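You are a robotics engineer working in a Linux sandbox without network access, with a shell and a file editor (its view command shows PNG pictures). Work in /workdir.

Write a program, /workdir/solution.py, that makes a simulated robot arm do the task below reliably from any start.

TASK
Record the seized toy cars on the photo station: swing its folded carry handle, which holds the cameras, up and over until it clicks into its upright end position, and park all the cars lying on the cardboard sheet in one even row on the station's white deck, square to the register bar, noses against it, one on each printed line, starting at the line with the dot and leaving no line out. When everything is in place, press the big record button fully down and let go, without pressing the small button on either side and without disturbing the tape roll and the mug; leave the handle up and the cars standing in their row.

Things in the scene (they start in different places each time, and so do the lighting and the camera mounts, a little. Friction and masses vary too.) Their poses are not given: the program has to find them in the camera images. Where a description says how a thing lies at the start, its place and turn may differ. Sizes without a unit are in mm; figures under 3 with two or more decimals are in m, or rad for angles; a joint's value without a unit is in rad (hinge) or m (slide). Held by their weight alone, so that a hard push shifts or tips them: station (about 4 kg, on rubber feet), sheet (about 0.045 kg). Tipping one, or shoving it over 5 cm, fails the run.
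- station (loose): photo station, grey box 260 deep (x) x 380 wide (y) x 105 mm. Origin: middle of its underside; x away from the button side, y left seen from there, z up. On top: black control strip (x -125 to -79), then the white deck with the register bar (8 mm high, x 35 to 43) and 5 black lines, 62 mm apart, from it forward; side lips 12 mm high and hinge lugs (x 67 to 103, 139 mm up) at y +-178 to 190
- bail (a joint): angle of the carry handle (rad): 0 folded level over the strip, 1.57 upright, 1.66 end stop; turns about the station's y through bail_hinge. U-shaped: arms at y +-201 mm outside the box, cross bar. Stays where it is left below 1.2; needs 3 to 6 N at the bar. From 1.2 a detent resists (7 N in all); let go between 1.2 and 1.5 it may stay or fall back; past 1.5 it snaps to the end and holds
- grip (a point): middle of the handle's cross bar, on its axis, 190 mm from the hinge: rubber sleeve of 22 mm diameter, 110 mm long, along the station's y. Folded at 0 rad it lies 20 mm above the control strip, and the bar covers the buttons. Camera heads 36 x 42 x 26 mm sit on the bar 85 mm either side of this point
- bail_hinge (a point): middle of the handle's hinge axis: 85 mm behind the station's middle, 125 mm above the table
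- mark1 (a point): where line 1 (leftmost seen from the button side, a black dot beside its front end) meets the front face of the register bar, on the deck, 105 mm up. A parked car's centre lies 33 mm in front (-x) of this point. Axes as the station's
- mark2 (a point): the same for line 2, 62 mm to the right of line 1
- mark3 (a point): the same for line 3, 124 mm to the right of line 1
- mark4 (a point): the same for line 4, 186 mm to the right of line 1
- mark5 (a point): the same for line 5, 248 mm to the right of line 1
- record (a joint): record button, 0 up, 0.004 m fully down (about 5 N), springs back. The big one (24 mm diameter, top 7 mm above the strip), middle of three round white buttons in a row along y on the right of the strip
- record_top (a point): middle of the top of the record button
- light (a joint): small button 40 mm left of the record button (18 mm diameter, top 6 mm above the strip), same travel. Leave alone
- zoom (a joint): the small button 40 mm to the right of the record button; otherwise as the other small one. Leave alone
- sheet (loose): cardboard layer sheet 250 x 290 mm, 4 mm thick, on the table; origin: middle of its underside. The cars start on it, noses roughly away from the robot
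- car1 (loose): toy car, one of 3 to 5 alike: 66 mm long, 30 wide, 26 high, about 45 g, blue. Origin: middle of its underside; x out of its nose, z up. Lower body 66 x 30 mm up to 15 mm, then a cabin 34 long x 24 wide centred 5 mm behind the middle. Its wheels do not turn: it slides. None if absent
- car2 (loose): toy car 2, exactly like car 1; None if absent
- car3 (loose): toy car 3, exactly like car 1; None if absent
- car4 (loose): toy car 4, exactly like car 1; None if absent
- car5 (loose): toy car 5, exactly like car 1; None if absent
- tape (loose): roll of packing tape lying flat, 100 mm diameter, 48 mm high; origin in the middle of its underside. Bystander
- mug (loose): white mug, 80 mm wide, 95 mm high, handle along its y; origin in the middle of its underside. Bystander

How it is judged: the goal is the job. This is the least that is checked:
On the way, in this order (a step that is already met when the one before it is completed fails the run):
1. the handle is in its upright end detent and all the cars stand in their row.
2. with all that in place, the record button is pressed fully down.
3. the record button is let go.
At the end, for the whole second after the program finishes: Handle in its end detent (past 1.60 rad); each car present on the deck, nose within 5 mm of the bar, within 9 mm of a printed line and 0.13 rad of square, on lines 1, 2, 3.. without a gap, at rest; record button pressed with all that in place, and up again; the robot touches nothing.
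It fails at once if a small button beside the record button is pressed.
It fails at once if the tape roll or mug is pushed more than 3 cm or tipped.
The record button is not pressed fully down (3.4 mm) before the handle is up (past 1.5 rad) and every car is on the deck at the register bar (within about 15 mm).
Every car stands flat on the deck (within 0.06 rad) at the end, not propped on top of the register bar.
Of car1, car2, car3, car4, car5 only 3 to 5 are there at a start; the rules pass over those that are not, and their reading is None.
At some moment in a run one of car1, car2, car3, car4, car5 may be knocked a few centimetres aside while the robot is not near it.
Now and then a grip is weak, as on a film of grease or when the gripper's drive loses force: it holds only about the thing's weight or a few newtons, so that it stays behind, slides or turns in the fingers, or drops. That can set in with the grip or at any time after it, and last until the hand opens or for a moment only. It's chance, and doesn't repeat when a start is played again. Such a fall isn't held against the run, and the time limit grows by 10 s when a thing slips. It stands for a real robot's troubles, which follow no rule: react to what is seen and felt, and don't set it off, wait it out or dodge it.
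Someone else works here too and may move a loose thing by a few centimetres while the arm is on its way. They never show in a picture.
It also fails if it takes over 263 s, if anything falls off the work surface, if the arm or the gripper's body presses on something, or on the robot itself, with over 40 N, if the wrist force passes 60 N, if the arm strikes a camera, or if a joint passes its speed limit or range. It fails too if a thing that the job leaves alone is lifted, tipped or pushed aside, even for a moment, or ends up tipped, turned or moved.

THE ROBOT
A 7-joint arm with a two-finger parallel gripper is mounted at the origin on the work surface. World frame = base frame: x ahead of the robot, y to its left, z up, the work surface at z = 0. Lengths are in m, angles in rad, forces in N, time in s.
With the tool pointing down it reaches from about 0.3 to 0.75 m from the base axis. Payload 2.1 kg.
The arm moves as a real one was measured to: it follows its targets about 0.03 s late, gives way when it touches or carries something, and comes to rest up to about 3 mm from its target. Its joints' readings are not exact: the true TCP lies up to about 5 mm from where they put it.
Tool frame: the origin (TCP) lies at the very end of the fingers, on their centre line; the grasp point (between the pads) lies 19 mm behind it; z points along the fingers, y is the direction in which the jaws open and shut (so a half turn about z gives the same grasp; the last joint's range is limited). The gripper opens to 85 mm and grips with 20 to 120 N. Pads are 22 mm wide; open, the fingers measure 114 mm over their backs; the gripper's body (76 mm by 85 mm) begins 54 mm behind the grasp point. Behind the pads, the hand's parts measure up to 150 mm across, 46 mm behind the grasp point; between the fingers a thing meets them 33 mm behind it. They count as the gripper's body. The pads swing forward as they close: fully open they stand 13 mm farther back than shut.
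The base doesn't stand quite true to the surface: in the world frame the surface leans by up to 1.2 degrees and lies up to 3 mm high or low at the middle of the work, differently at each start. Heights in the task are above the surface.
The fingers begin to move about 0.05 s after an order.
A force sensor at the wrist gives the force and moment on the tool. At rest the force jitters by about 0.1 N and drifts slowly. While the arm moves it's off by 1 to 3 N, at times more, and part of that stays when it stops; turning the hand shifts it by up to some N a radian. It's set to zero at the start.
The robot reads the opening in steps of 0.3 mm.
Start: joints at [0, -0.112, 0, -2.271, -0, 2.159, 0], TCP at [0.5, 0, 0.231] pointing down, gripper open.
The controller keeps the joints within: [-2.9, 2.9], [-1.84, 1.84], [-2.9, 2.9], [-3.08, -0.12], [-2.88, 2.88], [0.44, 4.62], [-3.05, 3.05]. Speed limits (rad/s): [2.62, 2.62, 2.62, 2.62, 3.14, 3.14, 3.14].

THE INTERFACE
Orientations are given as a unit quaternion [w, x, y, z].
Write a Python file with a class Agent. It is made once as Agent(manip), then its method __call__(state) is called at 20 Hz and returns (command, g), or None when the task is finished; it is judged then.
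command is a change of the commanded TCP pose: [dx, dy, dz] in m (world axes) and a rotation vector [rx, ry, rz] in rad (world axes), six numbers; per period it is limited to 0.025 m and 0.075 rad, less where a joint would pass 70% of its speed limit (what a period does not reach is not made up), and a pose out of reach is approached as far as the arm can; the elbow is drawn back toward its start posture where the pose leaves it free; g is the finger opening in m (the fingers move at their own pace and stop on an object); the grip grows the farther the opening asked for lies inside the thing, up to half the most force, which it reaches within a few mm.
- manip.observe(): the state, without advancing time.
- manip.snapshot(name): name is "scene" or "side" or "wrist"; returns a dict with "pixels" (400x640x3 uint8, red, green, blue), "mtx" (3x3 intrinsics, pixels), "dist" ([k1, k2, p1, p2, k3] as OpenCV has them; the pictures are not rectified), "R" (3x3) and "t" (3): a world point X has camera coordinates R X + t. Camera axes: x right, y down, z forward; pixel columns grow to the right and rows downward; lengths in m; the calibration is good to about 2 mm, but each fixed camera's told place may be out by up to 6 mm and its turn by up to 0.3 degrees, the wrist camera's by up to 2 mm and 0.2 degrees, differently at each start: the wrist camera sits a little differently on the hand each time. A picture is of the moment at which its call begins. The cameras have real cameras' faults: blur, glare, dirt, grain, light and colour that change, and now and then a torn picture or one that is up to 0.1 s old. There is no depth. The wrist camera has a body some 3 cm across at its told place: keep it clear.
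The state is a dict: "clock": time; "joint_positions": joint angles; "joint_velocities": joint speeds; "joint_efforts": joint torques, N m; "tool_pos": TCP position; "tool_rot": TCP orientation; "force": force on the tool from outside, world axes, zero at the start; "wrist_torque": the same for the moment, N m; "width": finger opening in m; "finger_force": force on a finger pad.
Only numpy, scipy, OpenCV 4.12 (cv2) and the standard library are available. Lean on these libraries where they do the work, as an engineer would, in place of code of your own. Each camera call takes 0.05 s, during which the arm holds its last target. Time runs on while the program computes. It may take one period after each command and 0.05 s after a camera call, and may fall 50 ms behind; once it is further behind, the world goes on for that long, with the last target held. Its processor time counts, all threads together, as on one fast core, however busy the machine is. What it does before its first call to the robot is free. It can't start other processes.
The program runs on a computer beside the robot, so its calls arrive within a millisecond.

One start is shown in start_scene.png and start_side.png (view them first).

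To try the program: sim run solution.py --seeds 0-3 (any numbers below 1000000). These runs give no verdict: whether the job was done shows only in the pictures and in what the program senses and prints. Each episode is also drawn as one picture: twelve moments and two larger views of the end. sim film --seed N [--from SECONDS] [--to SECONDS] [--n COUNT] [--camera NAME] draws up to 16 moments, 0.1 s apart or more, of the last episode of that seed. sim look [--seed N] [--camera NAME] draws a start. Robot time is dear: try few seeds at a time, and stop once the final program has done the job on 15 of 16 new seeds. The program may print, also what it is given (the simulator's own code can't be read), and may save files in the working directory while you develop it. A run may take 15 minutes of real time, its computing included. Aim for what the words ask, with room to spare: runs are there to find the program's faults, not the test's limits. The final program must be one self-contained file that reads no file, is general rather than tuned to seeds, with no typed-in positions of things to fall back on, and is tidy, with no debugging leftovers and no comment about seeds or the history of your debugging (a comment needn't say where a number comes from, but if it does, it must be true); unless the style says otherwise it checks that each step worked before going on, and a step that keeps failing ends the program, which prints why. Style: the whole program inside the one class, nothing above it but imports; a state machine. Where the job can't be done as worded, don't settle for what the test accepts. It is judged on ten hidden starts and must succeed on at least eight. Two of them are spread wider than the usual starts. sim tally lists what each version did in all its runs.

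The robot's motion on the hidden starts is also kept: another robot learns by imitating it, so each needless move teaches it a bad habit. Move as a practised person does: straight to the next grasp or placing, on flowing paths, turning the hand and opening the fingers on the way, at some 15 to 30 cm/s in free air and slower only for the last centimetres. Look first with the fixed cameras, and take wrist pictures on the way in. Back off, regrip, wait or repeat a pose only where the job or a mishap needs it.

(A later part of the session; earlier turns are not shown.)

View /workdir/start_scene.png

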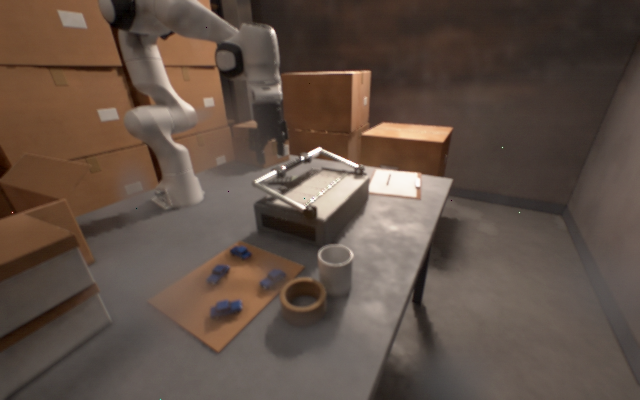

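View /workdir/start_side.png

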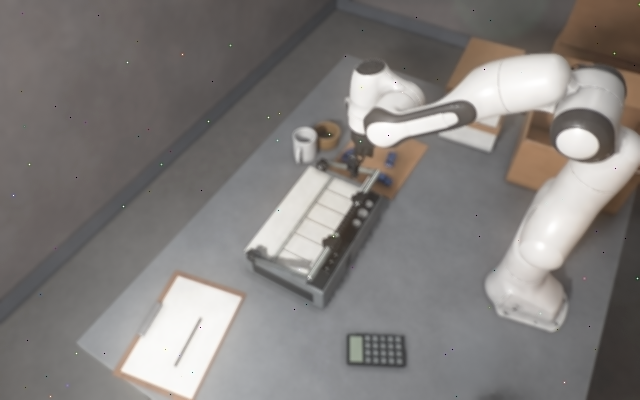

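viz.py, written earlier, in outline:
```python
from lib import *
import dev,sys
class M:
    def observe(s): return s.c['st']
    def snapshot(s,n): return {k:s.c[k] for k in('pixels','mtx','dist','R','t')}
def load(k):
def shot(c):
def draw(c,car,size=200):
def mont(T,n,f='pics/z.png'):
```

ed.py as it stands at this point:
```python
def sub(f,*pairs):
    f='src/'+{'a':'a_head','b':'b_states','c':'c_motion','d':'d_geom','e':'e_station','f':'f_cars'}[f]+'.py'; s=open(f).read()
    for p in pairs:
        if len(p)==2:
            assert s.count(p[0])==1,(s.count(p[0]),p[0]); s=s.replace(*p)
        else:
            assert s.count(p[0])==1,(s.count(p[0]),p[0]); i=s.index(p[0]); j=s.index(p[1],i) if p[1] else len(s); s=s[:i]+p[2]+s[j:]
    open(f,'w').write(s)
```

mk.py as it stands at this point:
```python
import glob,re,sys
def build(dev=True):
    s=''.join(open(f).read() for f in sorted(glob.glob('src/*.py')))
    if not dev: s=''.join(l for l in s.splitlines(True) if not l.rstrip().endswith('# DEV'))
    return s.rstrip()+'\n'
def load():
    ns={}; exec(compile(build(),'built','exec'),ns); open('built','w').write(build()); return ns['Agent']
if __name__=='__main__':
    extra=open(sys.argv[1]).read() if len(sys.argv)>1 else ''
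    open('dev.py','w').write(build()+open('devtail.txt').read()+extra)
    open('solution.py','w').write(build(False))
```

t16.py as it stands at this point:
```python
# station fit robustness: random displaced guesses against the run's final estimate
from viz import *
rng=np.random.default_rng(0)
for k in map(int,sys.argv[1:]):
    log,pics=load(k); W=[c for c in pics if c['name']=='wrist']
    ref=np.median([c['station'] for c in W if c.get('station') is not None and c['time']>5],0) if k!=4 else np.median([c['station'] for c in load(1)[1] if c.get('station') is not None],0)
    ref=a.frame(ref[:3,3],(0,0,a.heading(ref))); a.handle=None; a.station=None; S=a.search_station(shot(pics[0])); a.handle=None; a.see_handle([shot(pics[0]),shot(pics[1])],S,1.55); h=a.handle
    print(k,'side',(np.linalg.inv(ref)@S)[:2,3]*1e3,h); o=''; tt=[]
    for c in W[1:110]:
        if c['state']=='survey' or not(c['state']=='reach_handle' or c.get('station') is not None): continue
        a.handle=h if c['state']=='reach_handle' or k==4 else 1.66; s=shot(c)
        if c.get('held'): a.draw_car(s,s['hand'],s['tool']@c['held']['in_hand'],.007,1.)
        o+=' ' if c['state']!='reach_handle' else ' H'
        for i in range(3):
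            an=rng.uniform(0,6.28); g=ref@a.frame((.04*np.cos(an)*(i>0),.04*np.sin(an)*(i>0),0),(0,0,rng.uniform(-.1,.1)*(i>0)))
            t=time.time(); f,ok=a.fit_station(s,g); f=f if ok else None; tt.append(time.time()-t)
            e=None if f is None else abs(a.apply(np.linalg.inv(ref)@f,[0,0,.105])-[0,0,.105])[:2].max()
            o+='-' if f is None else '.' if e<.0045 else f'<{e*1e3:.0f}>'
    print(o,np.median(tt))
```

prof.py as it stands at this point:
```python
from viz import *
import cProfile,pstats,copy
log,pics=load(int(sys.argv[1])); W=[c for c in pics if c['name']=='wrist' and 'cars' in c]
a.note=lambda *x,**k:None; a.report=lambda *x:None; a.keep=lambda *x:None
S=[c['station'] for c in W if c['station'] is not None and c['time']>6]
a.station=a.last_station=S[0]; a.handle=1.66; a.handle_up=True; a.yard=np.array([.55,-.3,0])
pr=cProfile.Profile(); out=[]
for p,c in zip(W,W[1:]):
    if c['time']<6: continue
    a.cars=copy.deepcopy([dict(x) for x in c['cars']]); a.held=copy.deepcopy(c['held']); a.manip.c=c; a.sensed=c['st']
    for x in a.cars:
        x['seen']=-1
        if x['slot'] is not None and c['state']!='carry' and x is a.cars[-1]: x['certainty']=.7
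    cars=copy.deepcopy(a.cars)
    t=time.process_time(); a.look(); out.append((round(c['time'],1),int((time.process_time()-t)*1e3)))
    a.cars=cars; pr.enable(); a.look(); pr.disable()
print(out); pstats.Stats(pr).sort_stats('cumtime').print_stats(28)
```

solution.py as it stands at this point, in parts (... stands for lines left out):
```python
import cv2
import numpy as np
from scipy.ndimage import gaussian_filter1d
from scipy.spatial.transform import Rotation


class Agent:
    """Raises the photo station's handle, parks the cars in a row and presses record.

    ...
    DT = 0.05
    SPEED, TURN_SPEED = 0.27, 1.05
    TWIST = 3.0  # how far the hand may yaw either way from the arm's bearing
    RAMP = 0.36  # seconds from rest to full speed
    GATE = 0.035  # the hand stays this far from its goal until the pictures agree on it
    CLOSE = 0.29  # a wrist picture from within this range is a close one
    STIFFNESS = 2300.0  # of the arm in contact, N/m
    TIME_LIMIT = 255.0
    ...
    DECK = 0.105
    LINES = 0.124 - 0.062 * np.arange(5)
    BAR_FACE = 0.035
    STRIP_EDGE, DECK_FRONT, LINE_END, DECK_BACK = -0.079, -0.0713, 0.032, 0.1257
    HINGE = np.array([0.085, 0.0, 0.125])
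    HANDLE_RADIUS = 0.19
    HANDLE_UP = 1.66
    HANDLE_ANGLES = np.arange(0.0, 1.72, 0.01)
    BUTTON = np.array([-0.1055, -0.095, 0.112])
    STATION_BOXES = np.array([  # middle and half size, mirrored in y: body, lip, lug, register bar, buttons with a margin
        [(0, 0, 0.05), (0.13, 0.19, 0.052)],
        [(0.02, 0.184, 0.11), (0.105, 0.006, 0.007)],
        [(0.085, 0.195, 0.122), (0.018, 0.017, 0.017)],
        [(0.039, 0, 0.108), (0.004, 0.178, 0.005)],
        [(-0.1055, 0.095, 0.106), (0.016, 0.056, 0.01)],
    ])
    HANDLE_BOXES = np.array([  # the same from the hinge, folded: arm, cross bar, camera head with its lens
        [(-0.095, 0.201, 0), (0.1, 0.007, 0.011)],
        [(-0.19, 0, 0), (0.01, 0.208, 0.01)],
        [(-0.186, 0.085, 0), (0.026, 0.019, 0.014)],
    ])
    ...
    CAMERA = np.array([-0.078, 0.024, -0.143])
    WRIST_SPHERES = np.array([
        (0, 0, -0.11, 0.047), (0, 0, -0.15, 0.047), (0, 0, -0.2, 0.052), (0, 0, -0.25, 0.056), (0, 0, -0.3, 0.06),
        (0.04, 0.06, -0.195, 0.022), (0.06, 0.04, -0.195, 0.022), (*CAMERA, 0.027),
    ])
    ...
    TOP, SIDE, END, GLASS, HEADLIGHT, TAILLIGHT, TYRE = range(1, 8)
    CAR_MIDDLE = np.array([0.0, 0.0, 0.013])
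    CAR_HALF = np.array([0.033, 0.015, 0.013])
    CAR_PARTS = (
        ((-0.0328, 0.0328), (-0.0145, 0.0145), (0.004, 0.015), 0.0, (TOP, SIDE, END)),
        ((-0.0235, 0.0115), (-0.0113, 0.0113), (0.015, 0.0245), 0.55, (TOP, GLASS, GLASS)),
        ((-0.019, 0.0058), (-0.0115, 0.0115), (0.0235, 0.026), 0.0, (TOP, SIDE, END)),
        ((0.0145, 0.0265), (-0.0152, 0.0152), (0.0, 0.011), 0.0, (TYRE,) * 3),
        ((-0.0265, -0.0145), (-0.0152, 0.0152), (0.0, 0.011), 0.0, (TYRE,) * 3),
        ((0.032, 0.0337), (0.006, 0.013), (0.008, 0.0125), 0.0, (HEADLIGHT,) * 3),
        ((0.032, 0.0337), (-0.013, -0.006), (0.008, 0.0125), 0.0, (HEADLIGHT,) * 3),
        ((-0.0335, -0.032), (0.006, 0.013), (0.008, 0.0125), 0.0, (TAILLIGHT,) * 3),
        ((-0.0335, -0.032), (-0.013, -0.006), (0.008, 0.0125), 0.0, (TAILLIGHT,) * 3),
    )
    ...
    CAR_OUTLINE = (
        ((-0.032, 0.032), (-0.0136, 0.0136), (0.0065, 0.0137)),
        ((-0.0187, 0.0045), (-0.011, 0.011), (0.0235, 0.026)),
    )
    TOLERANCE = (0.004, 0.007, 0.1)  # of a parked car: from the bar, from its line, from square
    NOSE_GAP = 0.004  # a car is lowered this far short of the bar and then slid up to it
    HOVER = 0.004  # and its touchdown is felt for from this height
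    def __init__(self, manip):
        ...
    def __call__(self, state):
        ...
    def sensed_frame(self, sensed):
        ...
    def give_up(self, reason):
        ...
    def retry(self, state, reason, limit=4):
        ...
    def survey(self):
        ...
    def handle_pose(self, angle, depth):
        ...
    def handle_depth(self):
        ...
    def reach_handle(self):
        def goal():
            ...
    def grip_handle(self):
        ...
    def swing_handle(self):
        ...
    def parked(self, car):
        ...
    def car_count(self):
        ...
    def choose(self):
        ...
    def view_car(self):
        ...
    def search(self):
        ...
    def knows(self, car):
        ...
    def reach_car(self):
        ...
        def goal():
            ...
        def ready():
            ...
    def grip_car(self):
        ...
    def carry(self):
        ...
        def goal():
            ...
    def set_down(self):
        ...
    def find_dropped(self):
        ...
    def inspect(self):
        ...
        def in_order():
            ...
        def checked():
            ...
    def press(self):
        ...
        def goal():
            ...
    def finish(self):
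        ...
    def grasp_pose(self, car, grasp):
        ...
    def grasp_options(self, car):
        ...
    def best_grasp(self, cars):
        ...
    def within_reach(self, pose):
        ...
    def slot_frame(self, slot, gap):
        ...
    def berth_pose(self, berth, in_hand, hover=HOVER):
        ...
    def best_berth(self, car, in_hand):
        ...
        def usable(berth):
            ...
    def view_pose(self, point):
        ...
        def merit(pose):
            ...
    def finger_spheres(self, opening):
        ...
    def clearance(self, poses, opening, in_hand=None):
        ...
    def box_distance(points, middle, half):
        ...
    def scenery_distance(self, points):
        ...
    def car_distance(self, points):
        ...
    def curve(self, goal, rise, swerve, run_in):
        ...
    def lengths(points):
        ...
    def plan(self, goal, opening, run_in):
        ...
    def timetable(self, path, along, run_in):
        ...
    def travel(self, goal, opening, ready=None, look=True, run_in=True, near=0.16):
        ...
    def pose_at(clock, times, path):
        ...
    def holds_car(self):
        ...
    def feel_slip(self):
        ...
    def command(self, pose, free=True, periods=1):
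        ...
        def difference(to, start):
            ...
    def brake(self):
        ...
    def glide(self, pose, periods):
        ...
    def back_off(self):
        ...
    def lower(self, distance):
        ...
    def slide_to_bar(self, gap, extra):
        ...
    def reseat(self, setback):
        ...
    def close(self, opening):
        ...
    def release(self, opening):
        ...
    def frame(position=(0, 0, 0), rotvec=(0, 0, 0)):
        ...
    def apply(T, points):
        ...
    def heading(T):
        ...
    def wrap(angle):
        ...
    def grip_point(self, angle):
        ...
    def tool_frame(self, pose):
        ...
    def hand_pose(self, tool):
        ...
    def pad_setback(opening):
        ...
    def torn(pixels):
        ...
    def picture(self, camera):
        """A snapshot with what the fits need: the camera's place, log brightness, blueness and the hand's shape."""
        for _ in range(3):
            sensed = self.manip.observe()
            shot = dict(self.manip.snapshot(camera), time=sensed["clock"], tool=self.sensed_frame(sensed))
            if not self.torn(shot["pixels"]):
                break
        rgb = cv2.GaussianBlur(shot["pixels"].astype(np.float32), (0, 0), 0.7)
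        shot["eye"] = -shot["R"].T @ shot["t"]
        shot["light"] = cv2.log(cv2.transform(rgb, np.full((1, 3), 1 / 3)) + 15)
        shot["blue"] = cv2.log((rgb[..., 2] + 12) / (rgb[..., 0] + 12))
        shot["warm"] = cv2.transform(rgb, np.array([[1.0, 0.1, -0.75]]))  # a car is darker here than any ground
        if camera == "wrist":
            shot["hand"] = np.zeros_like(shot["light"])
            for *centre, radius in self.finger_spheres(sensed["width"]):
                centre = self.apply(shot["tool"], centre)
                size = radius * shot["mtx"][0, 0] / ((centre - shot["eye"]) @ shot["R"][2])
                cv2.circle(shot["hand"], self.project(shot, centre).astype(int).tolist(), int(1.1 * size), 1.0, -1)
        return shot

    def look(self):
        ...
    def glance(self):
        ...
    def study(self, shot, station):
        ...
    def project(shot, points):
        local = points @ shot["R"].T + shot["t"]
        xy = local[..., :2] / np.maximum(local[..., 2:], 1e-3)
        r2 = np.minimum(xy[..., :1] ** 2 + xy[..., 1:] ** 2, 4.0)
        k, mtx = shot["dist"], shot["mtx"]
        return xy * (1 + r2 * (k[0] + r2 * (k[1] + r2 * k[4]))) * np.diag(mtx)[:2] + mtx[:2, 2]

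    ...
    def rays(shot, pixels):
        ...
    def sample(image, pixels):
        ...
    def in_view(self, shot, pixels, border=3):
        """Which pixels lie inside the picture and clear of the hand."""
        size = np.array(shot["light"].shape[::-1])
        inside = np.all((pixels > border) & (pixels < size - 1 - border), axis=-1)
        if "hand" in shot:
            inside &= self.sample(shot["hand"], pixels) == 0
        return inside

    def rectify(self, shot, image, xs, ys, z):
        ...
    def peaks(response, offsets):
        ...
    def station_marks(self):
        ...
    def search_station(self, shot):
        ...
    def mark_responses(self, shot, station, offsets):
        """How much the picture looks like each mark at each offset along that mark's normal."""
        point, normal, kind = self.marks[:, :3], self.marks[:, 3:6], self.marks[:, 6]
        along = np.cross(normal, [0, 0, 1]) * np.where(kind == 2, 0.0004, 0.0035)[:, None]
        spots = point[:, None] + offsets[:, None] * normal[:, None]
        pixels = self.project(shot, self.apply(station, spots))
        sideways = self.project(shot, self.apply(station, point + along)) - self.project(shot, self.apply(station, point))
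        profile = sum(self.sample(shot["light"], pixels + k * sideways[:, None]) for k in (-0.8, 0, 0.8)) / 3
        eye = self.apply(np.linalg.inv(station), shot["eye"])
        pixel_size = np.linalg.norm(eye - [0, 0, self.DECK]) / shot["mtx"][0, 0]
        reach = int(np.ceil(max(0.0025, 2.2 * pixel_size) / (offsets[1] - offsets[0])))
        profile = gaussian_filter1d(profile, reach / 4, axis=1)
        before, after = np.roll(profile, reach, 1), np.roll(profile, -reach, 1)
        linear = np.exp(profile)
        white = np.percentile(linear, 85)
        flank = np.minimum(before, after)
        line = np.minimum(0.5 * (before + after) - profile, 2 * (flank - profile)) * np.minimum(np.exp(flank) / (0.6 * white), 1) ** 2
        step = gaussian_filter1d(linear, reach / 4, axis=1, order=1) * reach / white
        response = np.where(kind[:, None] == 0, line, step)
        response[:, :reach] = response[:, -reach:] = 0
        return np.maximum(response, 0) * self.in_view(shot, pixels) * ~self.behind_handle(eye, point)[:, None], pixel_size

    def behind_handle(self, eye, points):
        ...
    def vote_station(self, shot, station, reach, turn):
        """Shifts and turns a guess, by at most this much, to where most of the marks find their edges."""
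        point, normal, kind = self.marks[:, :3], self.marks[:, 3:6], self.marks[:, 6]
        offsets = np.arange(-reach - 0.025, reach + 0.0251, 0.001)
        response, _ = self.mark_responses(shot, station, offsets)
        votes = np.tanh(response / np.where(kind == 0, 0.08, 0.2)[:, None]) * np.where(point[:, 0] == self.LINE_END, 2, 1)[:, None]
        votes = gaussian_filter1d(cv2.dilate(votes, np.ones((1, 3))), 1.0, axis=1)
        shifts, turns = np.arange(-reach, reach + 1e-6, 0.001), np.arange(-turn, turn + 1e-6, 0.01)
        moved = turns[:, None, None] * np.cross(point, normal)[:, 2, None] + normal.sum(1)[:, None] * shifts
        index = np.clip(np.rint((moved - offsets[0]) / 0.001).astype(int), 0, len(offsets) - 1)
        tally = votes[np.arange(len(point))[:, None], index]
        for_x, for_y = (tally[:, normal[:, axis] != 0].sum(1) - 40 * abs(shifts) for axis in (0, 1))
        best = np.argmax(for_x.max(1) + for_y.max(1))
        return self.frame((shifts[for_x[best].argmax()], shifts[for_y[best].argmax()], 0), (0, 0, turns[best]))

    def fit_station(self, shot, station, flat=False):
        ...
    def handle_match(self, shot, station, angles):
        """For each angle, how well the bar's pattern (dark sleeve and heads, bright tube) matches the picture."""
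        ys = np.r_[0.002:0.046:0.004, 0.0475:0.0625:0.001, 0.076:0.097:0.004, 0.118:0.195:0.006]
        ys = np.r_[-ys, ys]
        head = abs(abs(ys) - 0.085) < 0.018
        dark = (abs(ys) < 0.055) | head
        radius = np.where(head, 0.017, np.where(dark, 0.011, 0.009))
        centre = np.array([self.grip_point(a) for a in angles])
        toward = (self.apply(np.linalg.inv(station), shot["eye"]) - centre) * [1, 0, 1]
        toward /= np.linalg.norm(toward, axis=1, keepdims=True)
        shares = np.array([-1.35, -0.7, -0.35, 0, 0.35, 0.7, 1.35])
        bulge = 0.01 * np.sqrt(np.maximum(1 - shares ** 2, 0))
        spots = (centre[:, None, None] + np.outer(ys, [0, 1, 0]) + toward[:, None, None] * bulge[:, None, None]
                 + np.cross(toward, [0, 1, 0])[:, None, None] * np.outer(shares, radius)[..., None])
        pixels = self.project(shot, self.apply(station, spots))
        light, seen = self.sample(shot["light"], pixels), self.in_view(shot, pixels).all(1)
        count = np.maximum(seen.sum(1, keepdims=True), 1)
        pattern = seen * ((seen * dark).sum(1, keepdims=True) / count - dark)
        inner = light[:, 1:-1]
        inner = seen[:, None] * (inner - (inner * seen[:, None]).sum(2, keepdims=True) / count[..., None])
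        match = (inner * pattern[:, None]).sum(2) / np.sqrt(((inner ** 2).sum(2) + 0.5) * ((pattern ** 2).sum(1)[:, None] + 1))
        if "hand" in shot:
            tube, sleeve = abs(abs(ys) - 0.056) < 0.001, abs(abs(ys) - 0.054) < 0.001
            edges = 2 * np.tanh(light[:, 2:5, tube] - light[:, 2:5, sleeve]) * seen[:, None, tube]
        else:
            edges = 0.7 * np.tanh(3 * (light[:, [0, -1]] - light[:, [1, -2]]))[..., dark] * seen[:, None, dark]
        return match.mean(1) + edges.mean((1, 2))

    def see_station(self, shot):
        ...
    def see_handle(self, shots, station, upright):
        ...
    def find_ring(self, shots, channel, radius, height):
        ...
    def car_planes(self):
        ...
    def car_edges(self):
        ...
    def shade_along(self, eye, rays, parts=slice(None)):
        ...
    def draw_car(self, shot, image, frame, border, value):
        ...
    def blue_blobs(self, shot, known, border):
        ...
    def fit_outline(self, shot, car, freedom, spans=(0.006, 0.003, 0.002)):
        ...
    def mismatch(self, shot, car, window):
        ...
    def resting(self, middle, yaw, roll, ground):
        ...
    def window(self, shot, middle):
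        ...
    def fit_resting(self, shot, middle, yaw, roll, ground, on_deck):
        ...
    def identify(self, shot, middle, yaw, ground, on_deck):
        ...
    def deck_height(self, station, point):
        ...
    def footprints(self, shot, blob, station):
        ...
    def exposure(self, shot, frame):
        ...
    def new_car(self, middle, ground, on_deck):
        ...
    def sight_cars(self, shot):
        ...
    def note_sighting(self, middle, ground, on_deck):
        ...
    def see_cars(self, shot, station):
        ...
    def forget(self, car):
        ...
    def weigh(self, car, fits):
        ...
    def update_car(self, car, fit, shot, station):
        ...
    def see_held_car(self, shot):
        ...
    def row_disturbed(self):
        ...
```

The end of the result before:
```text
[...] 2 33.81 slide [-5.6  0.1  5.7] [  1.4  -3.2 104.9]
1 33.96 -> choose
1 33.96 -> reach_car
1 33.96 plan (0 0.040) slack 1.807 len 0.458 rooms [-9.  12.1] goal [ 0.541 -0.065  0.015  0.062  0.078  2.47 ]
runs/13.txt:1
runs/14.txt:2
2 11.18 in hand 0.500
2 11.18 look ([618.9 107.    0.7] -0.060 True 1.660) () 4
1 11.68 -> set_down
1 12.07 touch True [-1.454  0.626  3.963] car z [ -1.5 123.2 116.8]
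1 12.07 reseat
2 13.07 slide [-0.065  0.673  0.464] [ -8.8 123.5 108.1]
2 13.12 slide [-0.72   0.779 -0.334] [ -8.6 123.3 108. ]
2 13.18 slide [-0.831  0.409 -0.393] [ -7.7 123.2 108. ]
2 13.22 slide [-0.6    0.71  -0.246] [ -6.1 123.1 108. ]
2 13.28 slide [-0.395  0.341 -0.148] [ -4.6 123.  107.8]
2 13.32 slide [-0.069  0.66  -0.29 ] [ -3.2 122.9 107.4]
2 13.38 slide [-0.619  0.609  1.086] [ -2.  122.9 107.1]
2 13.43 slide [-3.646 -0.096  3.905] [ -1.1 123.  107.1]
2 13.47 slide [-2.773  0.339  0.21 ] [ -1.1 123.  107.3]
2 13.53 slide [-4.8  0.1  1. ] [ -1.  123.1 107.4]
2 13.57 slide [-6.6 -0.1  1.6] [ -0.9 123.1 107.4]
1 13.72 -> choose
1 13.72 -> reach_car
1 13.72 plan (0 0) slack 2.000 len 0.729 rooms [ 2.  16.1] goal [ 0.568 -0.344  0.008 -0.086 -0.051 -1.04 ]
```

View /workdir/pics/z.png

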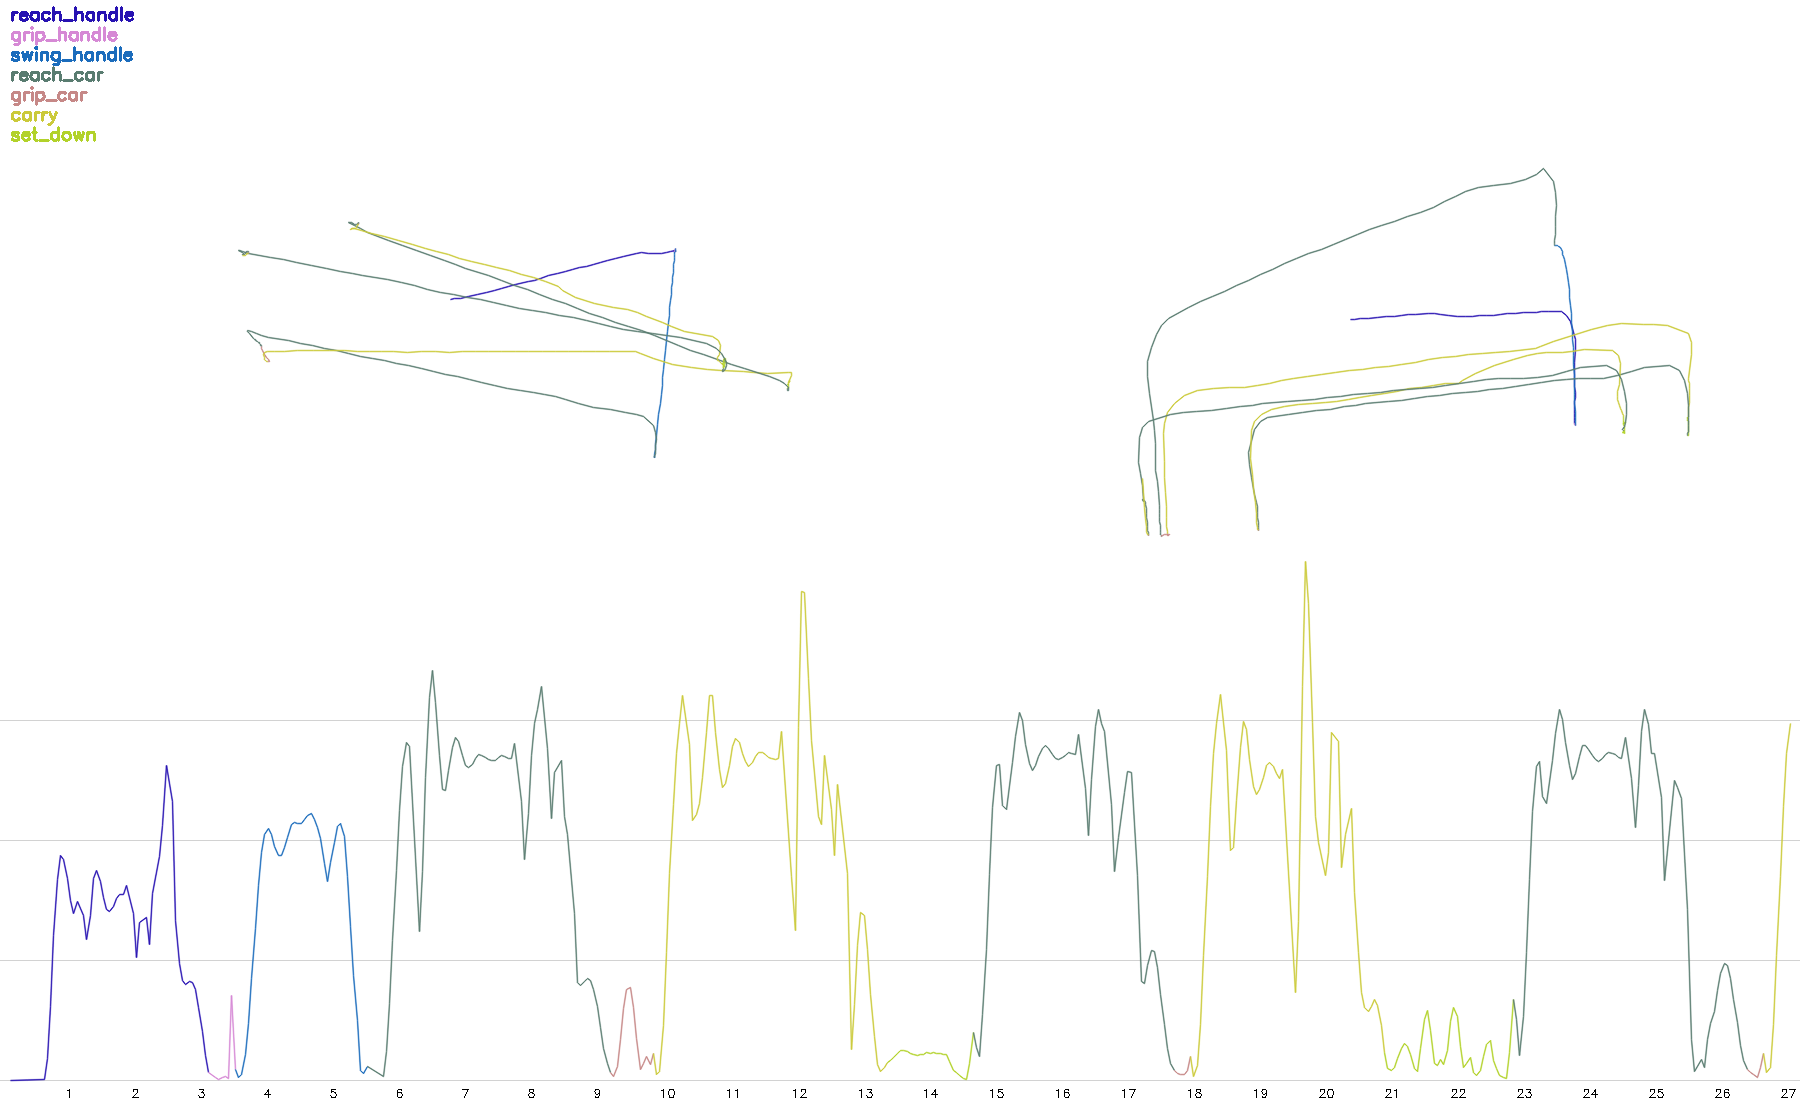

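```bash
cd /workdir && python3 - <<'E'
from viz import *
for k in (13,14):
    log,pics=load(k)
    print([round(p['time'],2) for p in pics])
log,pics=load(14)
for l in log[::2]:
    s=l[0]
    if 8.5<s['clock']<12.2: print(f"{s['clock']:.2f} w{s['width']*1e3:.1f} f{s['finger_force']:.0f} z{s['tool_pos'][2]*1e3:.0f} F{s['force'][2]:.1f}",end=' | ')
E
python3 viz.py 14 9.3 10.3 11.1 18 19.6 19.8
```

View /workdir/pics/z.png

```text
[0.0, 0.16, 0.42, 1.02, 1.77, 1.97, 2.17, 2.37, 3.02, 5.42, 5.47, 6.11, 7.66, 8.06, 8.26, 8.46, 10.21, 11.71, 12.16, 12.36, 12.61, 15.11, 16.21, 16.61, 16.81, 17.01, 18.36, 19.31, 19.85, 20.05, 20.25, 23.3, 24.5, 24.95, 25.15, 25.35, 25.55, 27.05, 28.1, 28.5, 28.75, 28.95, 29.65, 29.91, 30.11, 30.31, 30.51, 30.71, 30.91, 32.16, 32.36, 32.56, 32.76, 34.46, 34.96, 35.36, 35.56, 35.76, 37.06, 38.21, 39.07, 39.27, 39.47, 39.67, 40.82, 40.87, 41.57, 42.13, 42.33, 42.58, 43.18, 44.28]
[0.0, 0.05, 0.42, 1.18, 1.38, 1.57, 1.77, 1.98, 2.17, 2.88, 5.08, 5.12, 5.78, 6.72, 7.17, 7.38, 7.58, 9.28, 10.22, 10.68, 10.88, 11.07, 14.22, 15.72, 16.12, 16.32, 16.52, 17.82, 19.12, 19.57, 19.77, 20.02, 22.77, 24.62, 25.32, 25.52, 25.73, 27.18, 28.77, 29.57, 29.77, 29.98, 30.18, 30.82, 30.93, 31.12, 31.32, 32.38, 32.62, 32.83, 34.52, 35.88, 36.62, 36.83, 37.02, 37.23, 38.52, 39.77, 40.7, 40.9, 41.1, 41.3, 43.15, 44.65, 45.45, 45.65, 45.85, 46.05, 47.3, 48.7, 49.55, 49.75, 49.95, 50.15, 51.5, 51.55, 52.05, 52.5, 53.05, 53.25, 53.45, 54.05, 55.3]
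8.57 w48.1 f0 z7 F0.0 | 8.68 w42.2 f0 z7 F-0.4 | 8.78 w28.0 f61 z7 F4.5 | 8.88 w28.0 f60 z8 F-0.1 | 8.97 w28.0 f60 z10 F-2.4 | 9.07 w28.0 f60 z24 F-1.7 | 9.18 w28.0 f60 z49 F0.0 | 9.28 w28.0 f60 z80 F-2.5 | 9.43 w28.0 f60 z116 F-0.6 | 9.53 w28.0 f60 z130 F-0.3 | 9.62 w28.0 f60 z135 F0.5 | 9.72 w28.0 f60 z137 F-1.0 | 9.82 w28.0 f60 z141 F-0.4 | 9.93 w28.0 f60 z146 F0.3 | 10.03 w28.0 f60 z151 F0.6 | 10.12 w28.0 f60 z154 F0.5 | 10.22 w28.0 f60 z159 F-2.3 | 10.43 w28.0 f60 z164 F-2.9 | 10.53 w28.0 f60 z178 F0.6 | 10.62 w28.0 f60 z189 F-0.2 | 10.78 w28.0 f60 z194 F-2.2 | 10.88 w28.0 f60 z198 F-0.7 | 11.03 w28.0 f60 z196 F4.5 | 11.18 w28.0 f60 z164 F-2.3 | 11.28 w28.0 f60 z151 F-2.5 | 11.38 w28.0 f60 z146 F-0.7 | 11.47 w28.0 f60 z141 F0.5 | 11.57 w28.0 f60 z134 F-0.8 | 11.68 w28.0 f60 z131 F-0.7 | 11.78 w28.0 f60 z130 F-0.3 | 11.88 w28.0 f60 z129 F0.3 | 11.97 w28.0 f60 z126 F-0.3 | 12.07 w28.0 f60 z124 F3.3 | 12.18 w28.0 f60 z124 F1.9 |
```

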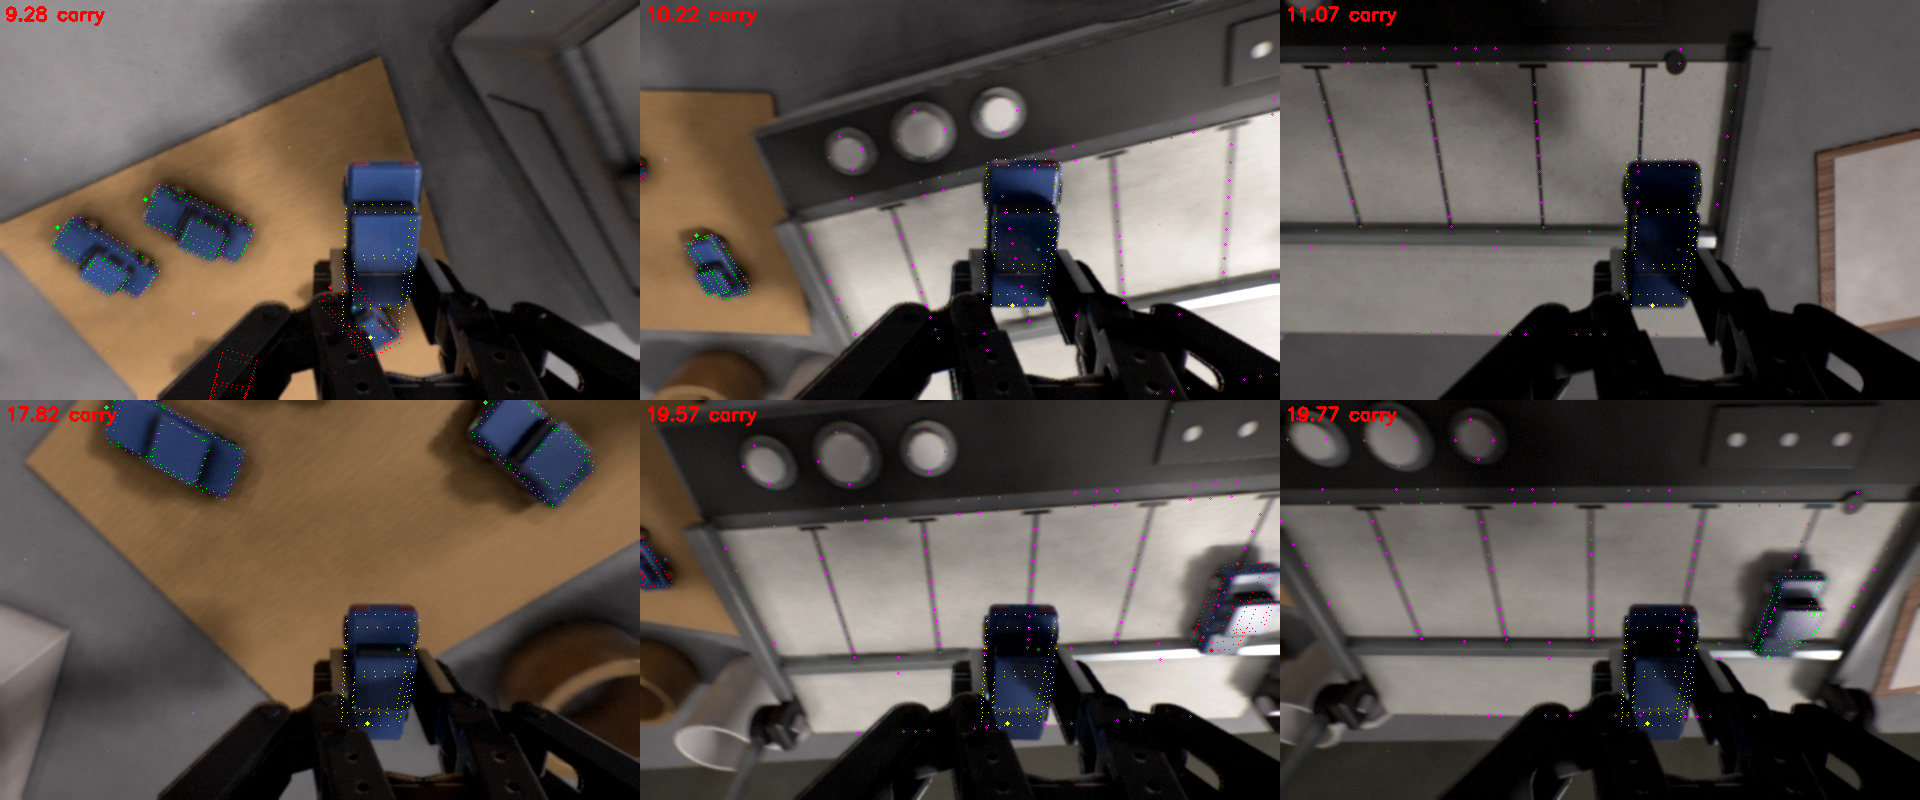

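```bash
cd /workdir && python3 - <<'E'
from ed import sub
sub('e',("        offsets = np.arange(-reach - 0.025","        best = np.argmax(for_x",'''        shifts = 0.001 * np.arange(-round(reach / 0.001), round(reach / 0.001) + 1)
        turns, margin = np.arange(-turn, turn + 1e-6, 0.01), int(150 * turn) + 5
        response, _ = self.mark_responses(shot, station, 0.001 * (np.arange(len(shifts) + 2 * margin) - len(shifts) // 2 - margin))
        votes = np.tanh(response / np.where(kind == 0, 0.08, 0.2)[:, None]) * np.where(point[:, 0] == self.LINE_END, 2, 1)[:, None]
        votes = gaussian_filter1d(cv2.dilate(votes.astype(np.float32), np.ones((1, 3))), 1.0, axis=1)
        sign = normal.sum(1)
        windows = sliding_window_view(np.where(sign[:, None] > 0, votes, votes[:, ::-1]), len(shifts), axis=1)
        starts = np.clip(np.rint(np.outer(turns, sign * np.cross(point, normal)[:, 2]) / 0.001).astype(int), -margin, margin) + margin
        for_x, for_y = (windows[which, starts[:, which]].sum(1) - 40 * abs(shifts) for which in map(np.flatnonzero, normal.T[:2]))
'''),
('''        pixels = self.project(shot, self.apply(station, spots))
        sideways''','''        pixels = self.project(shot, self.apply(station, spots)).astype(np.float32)
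        sideways'''),
("pixels + k * sideways[:, None])","pixels + np.float32(k * sideways[:, None]))"))
sub('a',("from scipy.ndimage","from numpy.lib.stride_tricks import sliding_window_view\nfrom scipy.ndimage"))
sub('d',('''        local = points @ shot["R"].T + shot["t"]
        xy = local[..., :2] / np.maximum(local[..., 2:], 1e-3)
        r2 = np.minimum(xy[..., :1] ** 2 + xy[..., 1:] ** 2, 4.0)
        k, mtx = shot["dist"], shot["mtx"]
        return xy * (1 + r2 * (k[0] + r2 * (k[1] + r2 * k[4]))) * np.diag(mtx)[:2] + mtx[:2, 2]
''','''        x, y, z = shot["R"] @ np.reshape(points, (-1, 3)).T + shot["t"][:, None]
        z = np.maximum(z, 1e-3)
        r2 = np.minimum((x * x + y * y) / (z * z), 4.0)
        k, mtx = shot["dist"], shot["mtx"]
        scale = (1 + r2 * (k[0] + r2 * (k[1] + r2 * k[4]))) / z
        return np.c_[mtx[0, 0] * scale * x + mtx[0, 2], mtx[1, 1] * scale * y + mtx[1, 2]].reshape(*np.shape(points)[:-1], 2)
'''),
('''        size = np.array(shot["light"].shape[::-1])
        inside = np.all((pixels > border) & (pixels < size - 1 - border), axis=-1)
''','''        (height, width), x, y = shot["light"].shape, pixels[..., 0], pixels[..., 1]
        inside = (x > border) & (y > border) & (x < width - 1 - border) & (y < height - 1 - border)
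'''),
('''            for *centre, radius in self.finger_spheres(sensed["width"]):
                centre = self.apply(shot["tool"], centre)
                size = radius * shot["mtx"][0, 0] / ((centre - shot["eye"]) @ shot["R"][2])
                cv2.circle(shot["hand"], self.project(shot, centre).astype(int).tolist(), int(1.1 * size), 1.0, -1)
''','''            spheres = self.finger_spheres(sensed["width"])
            centres = self.apply(shot["tool"], spheres[:, :3])
            sizes = spheres[:, 3] * shot["mtx"][0, 0] / ((centres - shot["eye"]) @ shot["R"][2])
            for pixel, size in zip(self.project(shot, centres).astype(int).tolist(), sizes):
                cv2.circle(shot["hand"], pixel, int(1.1 * size), 1.0, -1)
'''))
E
python3 mk.py; sed -i "s/a.held=copy.deepcopy(c\['held'\]);/a.held=copy.deepcopy(c['held']); a.wrist_grey=0.;/" prof.py; OMP_NUM_THREADS=1 OPENBLAS_NUM_THREADS=1 python3 prof.py 13 | cut -c1-900 | head -24;  python3 t16.py 2 5 6 7 8 9 10 11 12 > /tmp/c.txt; paste -d'\n' /tmp/b.txt /tmp/c.txt | uniq
```

```text
[(6.1, 65), (7.7, 36), (8.1, 39), (8.3, 40), (8.5, 33), (10.2, 28), (11.7, 44), (12.2, 53), (12.4, 34), (12.6, 36), (15.1, 104), (16.2, 37), (16.6, 27), (16.8, 26), (17.0, 26), (18.4, 31), (19.3, 41), (19.9, 53), (20.1, 41), (20.2, 29), (23.3, 117), (24.5, 25), (24.9, 26), (25.1, 18), (25.4, 17), (25.6, 18), (27.1, 13), (28.1, 45), (28.5, 50), (28.8, 60), (28.9, 45), (29.6, 138), (29.9, 131), (30.1, 195), (30.3, 67), (30.5, 55), (30.7, 72), (30.9, 68), (32.2, 35), (32.4, 32), (32.6, 35), (32.8, 42), (34.5, 45), (35.0, 46), (35.4, 18), (35.6, 21), (35.8, 21), (37.1, 18), (38.2, 31), (39.1, 37), (39.3, 44), (39.5, 43), (39.7, 40), (41.6, 68), (42.1, 53), (42.3, 49), (42.6, 44)]
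         498211 function calls in 3.236 seconds

   Ordered by: cumulative time
   List reduced from 305 to 28 due to restriction <28>

   ncalls  tottime  percall  cumtime  percall filename:lineno(function)
       57    0.027    0.000    3.235    0.057 /workdir/dev.py:905(look)
       57    0.002    0.000    1.644    0.029 /workdir/dev.py:915(study)
       57    0.007    0.000    1.622    0.028 /workdir/dev.py:1382(see_cars)
       57    0.002    0.000    1.563    0.027 /workdir/dev.py:908(glance)
      140    0.003    0.000    0.936    0.007 /workdir/dev.py:1306(fit_resting)
       38    0.001    0.000    0.931    0.024 /workdir/dev.py:1123(see_station)
       38    0.029    0.001    0.928    0.024 /workdir/dev.py:1059(fit_station)
      140    0.175    0.001    0.906    0.006 /workdir/dev.py:1235(fit_outline)
      152    0.119    0.001    0.705    0.005 /workdir/dev.py:1014(mark_responses)
       57    0.080    0.001    0.611    0.011 /workdir/dev.py:883(picture)
       76    0.025    0.000    0.606    0.008 /workdir/dev.py:1044(vote_station)
       13    0.001    0.000    0.556    0.043 /workdir/dev.py:1315(identify)
       57    0.052    0.001    0.286    0.005 /workdir/dev.py:1211(blue_blobs)
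     1455    0.151    0.000    0.247    0.000 /workdir/dev.py:923(project)
      208    0.009    0.000    0.203    0.001 /workdir/dev.py:1350(exposure)
     2340    0.013    0.000    0.202    0.000 /workdir/dev.py:937(sample)
2 side [-0.58 -3.35] 0.2
2 side [-0.55 -3.35] 0.2
 H... H... H... H... ... <5><5><5> ... ... ... ... ... <5><5><5> ... ... ... ... ... ... ... ... ... ... <6><6><6> ... ... .-. ... ... ... ... ... ... ... ... ... ... ... ... ... ... ... ... ... ... ... ... ... ... ... ... ... 0.037748098373413086
 H... H... H... H... ... <5><5><5> ... ... ... ... ... <5><5><5> ... ... ... ... ... ... ... ... ... ... <6><6><6> ... ... .-. ... ... ... ... ... ... ... ... ... ... ... ... ... ... ... ... ... ... ... ... ... ... ... ... ... 0.01816582679748535
5 side [-7.66 -1.02] 0.0
 H..<7> H... H... H... ... ... ... ... ... ... ... ... ... ... ... ... ... ... ... ... ... ... ... ... ... ... ... ... ... ... ... ... ... ... .<60>. ... ... ... ... ... ... ... ... ... ... ... ... ... ... ... ... ... ... ... ... ... 0.0322718620300293
 H..<7> H... H... H... ... ... ... ... ... ... ... ... ... ... ... ... ... ... ... ... ... ... ... ... ... ... ... ... ... ... ... ... ... ... .<60>. ... ... ... ... ... ... ... ... ... ... ... ... ... ... ... ... ... ... ... ... ... 0.01706242561340332
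6 side [ 7.99 -1.78] 0.23
6 side [ 7.99 -1.79] 0.23
 H... H... H... H<5><5><5> H<5><5><5> ... ... ... --- ... ... ... ... ... ... ... ... ... ... ... ... ... ... <5><5><5> ... ... ... ... ... ... ... ... ... ... ... .<64>. ... ... ... .<5><5> ... ... ... ... ... ... ... 0.03944969177246094
 H... H... H... H<5><5><5> H<5><5><5> ... ... ... --- ... ... ... ... ... ... ... ... ... ... ... ... ... ... <5><5><5> ... ... ... ... ... ... ... ... ... ... ... .<64>. ... ... ... .<5><5> ... ... ... ... ... ... ... 0.01696610450744629
7 side [-14.42  -0.69] 0.2
 H..- H... H... H... H... ... ... ... ... ... ... ... ... ... ... ... ... ... --- ... ... ... ... --- ... ... ... ... ... ... .-- .-. ... ... ... ... .<62><7> ... ... ... .<10>. .<11>. ... ... .-. 0.030566930770874023
 H..- H... H... H... H... ... ... ... ... ... ... ... ... ... ... ... ... ... --- ... ... ... ... --- ... ... ... ... ... ... .-- .-. ... ... ... ... .<62><7> ... ... ... .<10>. .<11>. ... ... .-. 0.020357131958007812
8 side [-9.39 11.76] 0.2
 H<11><56><11> H<14><14><14> H<15><15><15> H<14><14><14> H<14><14><14> ... <5><5><5> ... ... ... ... ... ... ... ... ... ... ... ... ... ... ... ... ..<6> ... ... ... 0.02962803840637207
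 H<11><56><11> H<14><14><14> H<15><15><15> H<14><14><14> H<14><14><14> ... <5><5><5> ... ... ... ... ... ... ... ... ... ... ... ... ... ... ... ... ..<6> ... ... ... 0.019042253494262695
9 side [-7.82  1.17] 0.14
 H... H... H... H... ... <5><5><5> ... ... ... ... ... ... ... ... ... ... ... .-. ... ... ... ... ... ... ... ... ... ..<11> ... ... ... ... 0.03686344623565674
 H... H... H... H... ... <5><5><5> ... ... ... ... ... ... ... ... ... ... ... .-. ... ... ... ... ... ... ... ... ... ..<11> ... ... ... ... 0.02276897430419922
10 side [  8.62 -24.12] 0.07
 H<24><24><24> H... H... H... H<60><60><60> H... H.<63><61> ... ... ... ... ... ... ... ... ... ... ... ... ... ... ... ... ... ... ... ... ... ... ... ... ... ... ... ... 0.03093433380126953
 H<24><24><24> H... H... H... H<60><60><60> H... H.<63><61> ... ... ... ... ... ... ... ... ... ... ... ... ... ... ... ... ... ... ... ... ... ... ... ... ... ... ... ... 0.020386457443237305
11 side [-10.07  11.74] 0.2
 H<12><12><56> H<14><14><14> H<15><15><15> H<16><16><16> H<16><16><16> H--- ... ... ... ... ... ... ... ... ... ... ... ... ... ... ... ... ... ... ... ... 0.03599238395690918
 H<12><12><56> H<14><14><14> H<15><15><15> H<16><16><16> H<16><16><16> H--- ... ... ... ... ... ... ... ... ... ... ... ... ... ... ... ... ... ... ... ... 0.020306825637817383
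12 side [  8.36 -24.26] 0.07
 H<24><24><24> H.-<9> H.<63>. H... H... H..<63> H... H.<60>. ... ... ... ... ... ... ... ... ... ... ... ... ... ... ... ... ... ... ... ... ... ... ... .-- 0.03654193878173828
 H<24><24><24> H.-<9> H... H... H... H..<63> H... H.<60>. ... ... ... ... ... ... ... ... ... ... ... ... ... ... ... ... ... ... ... ... ... ... ... .-- 0.020273327827453613
```

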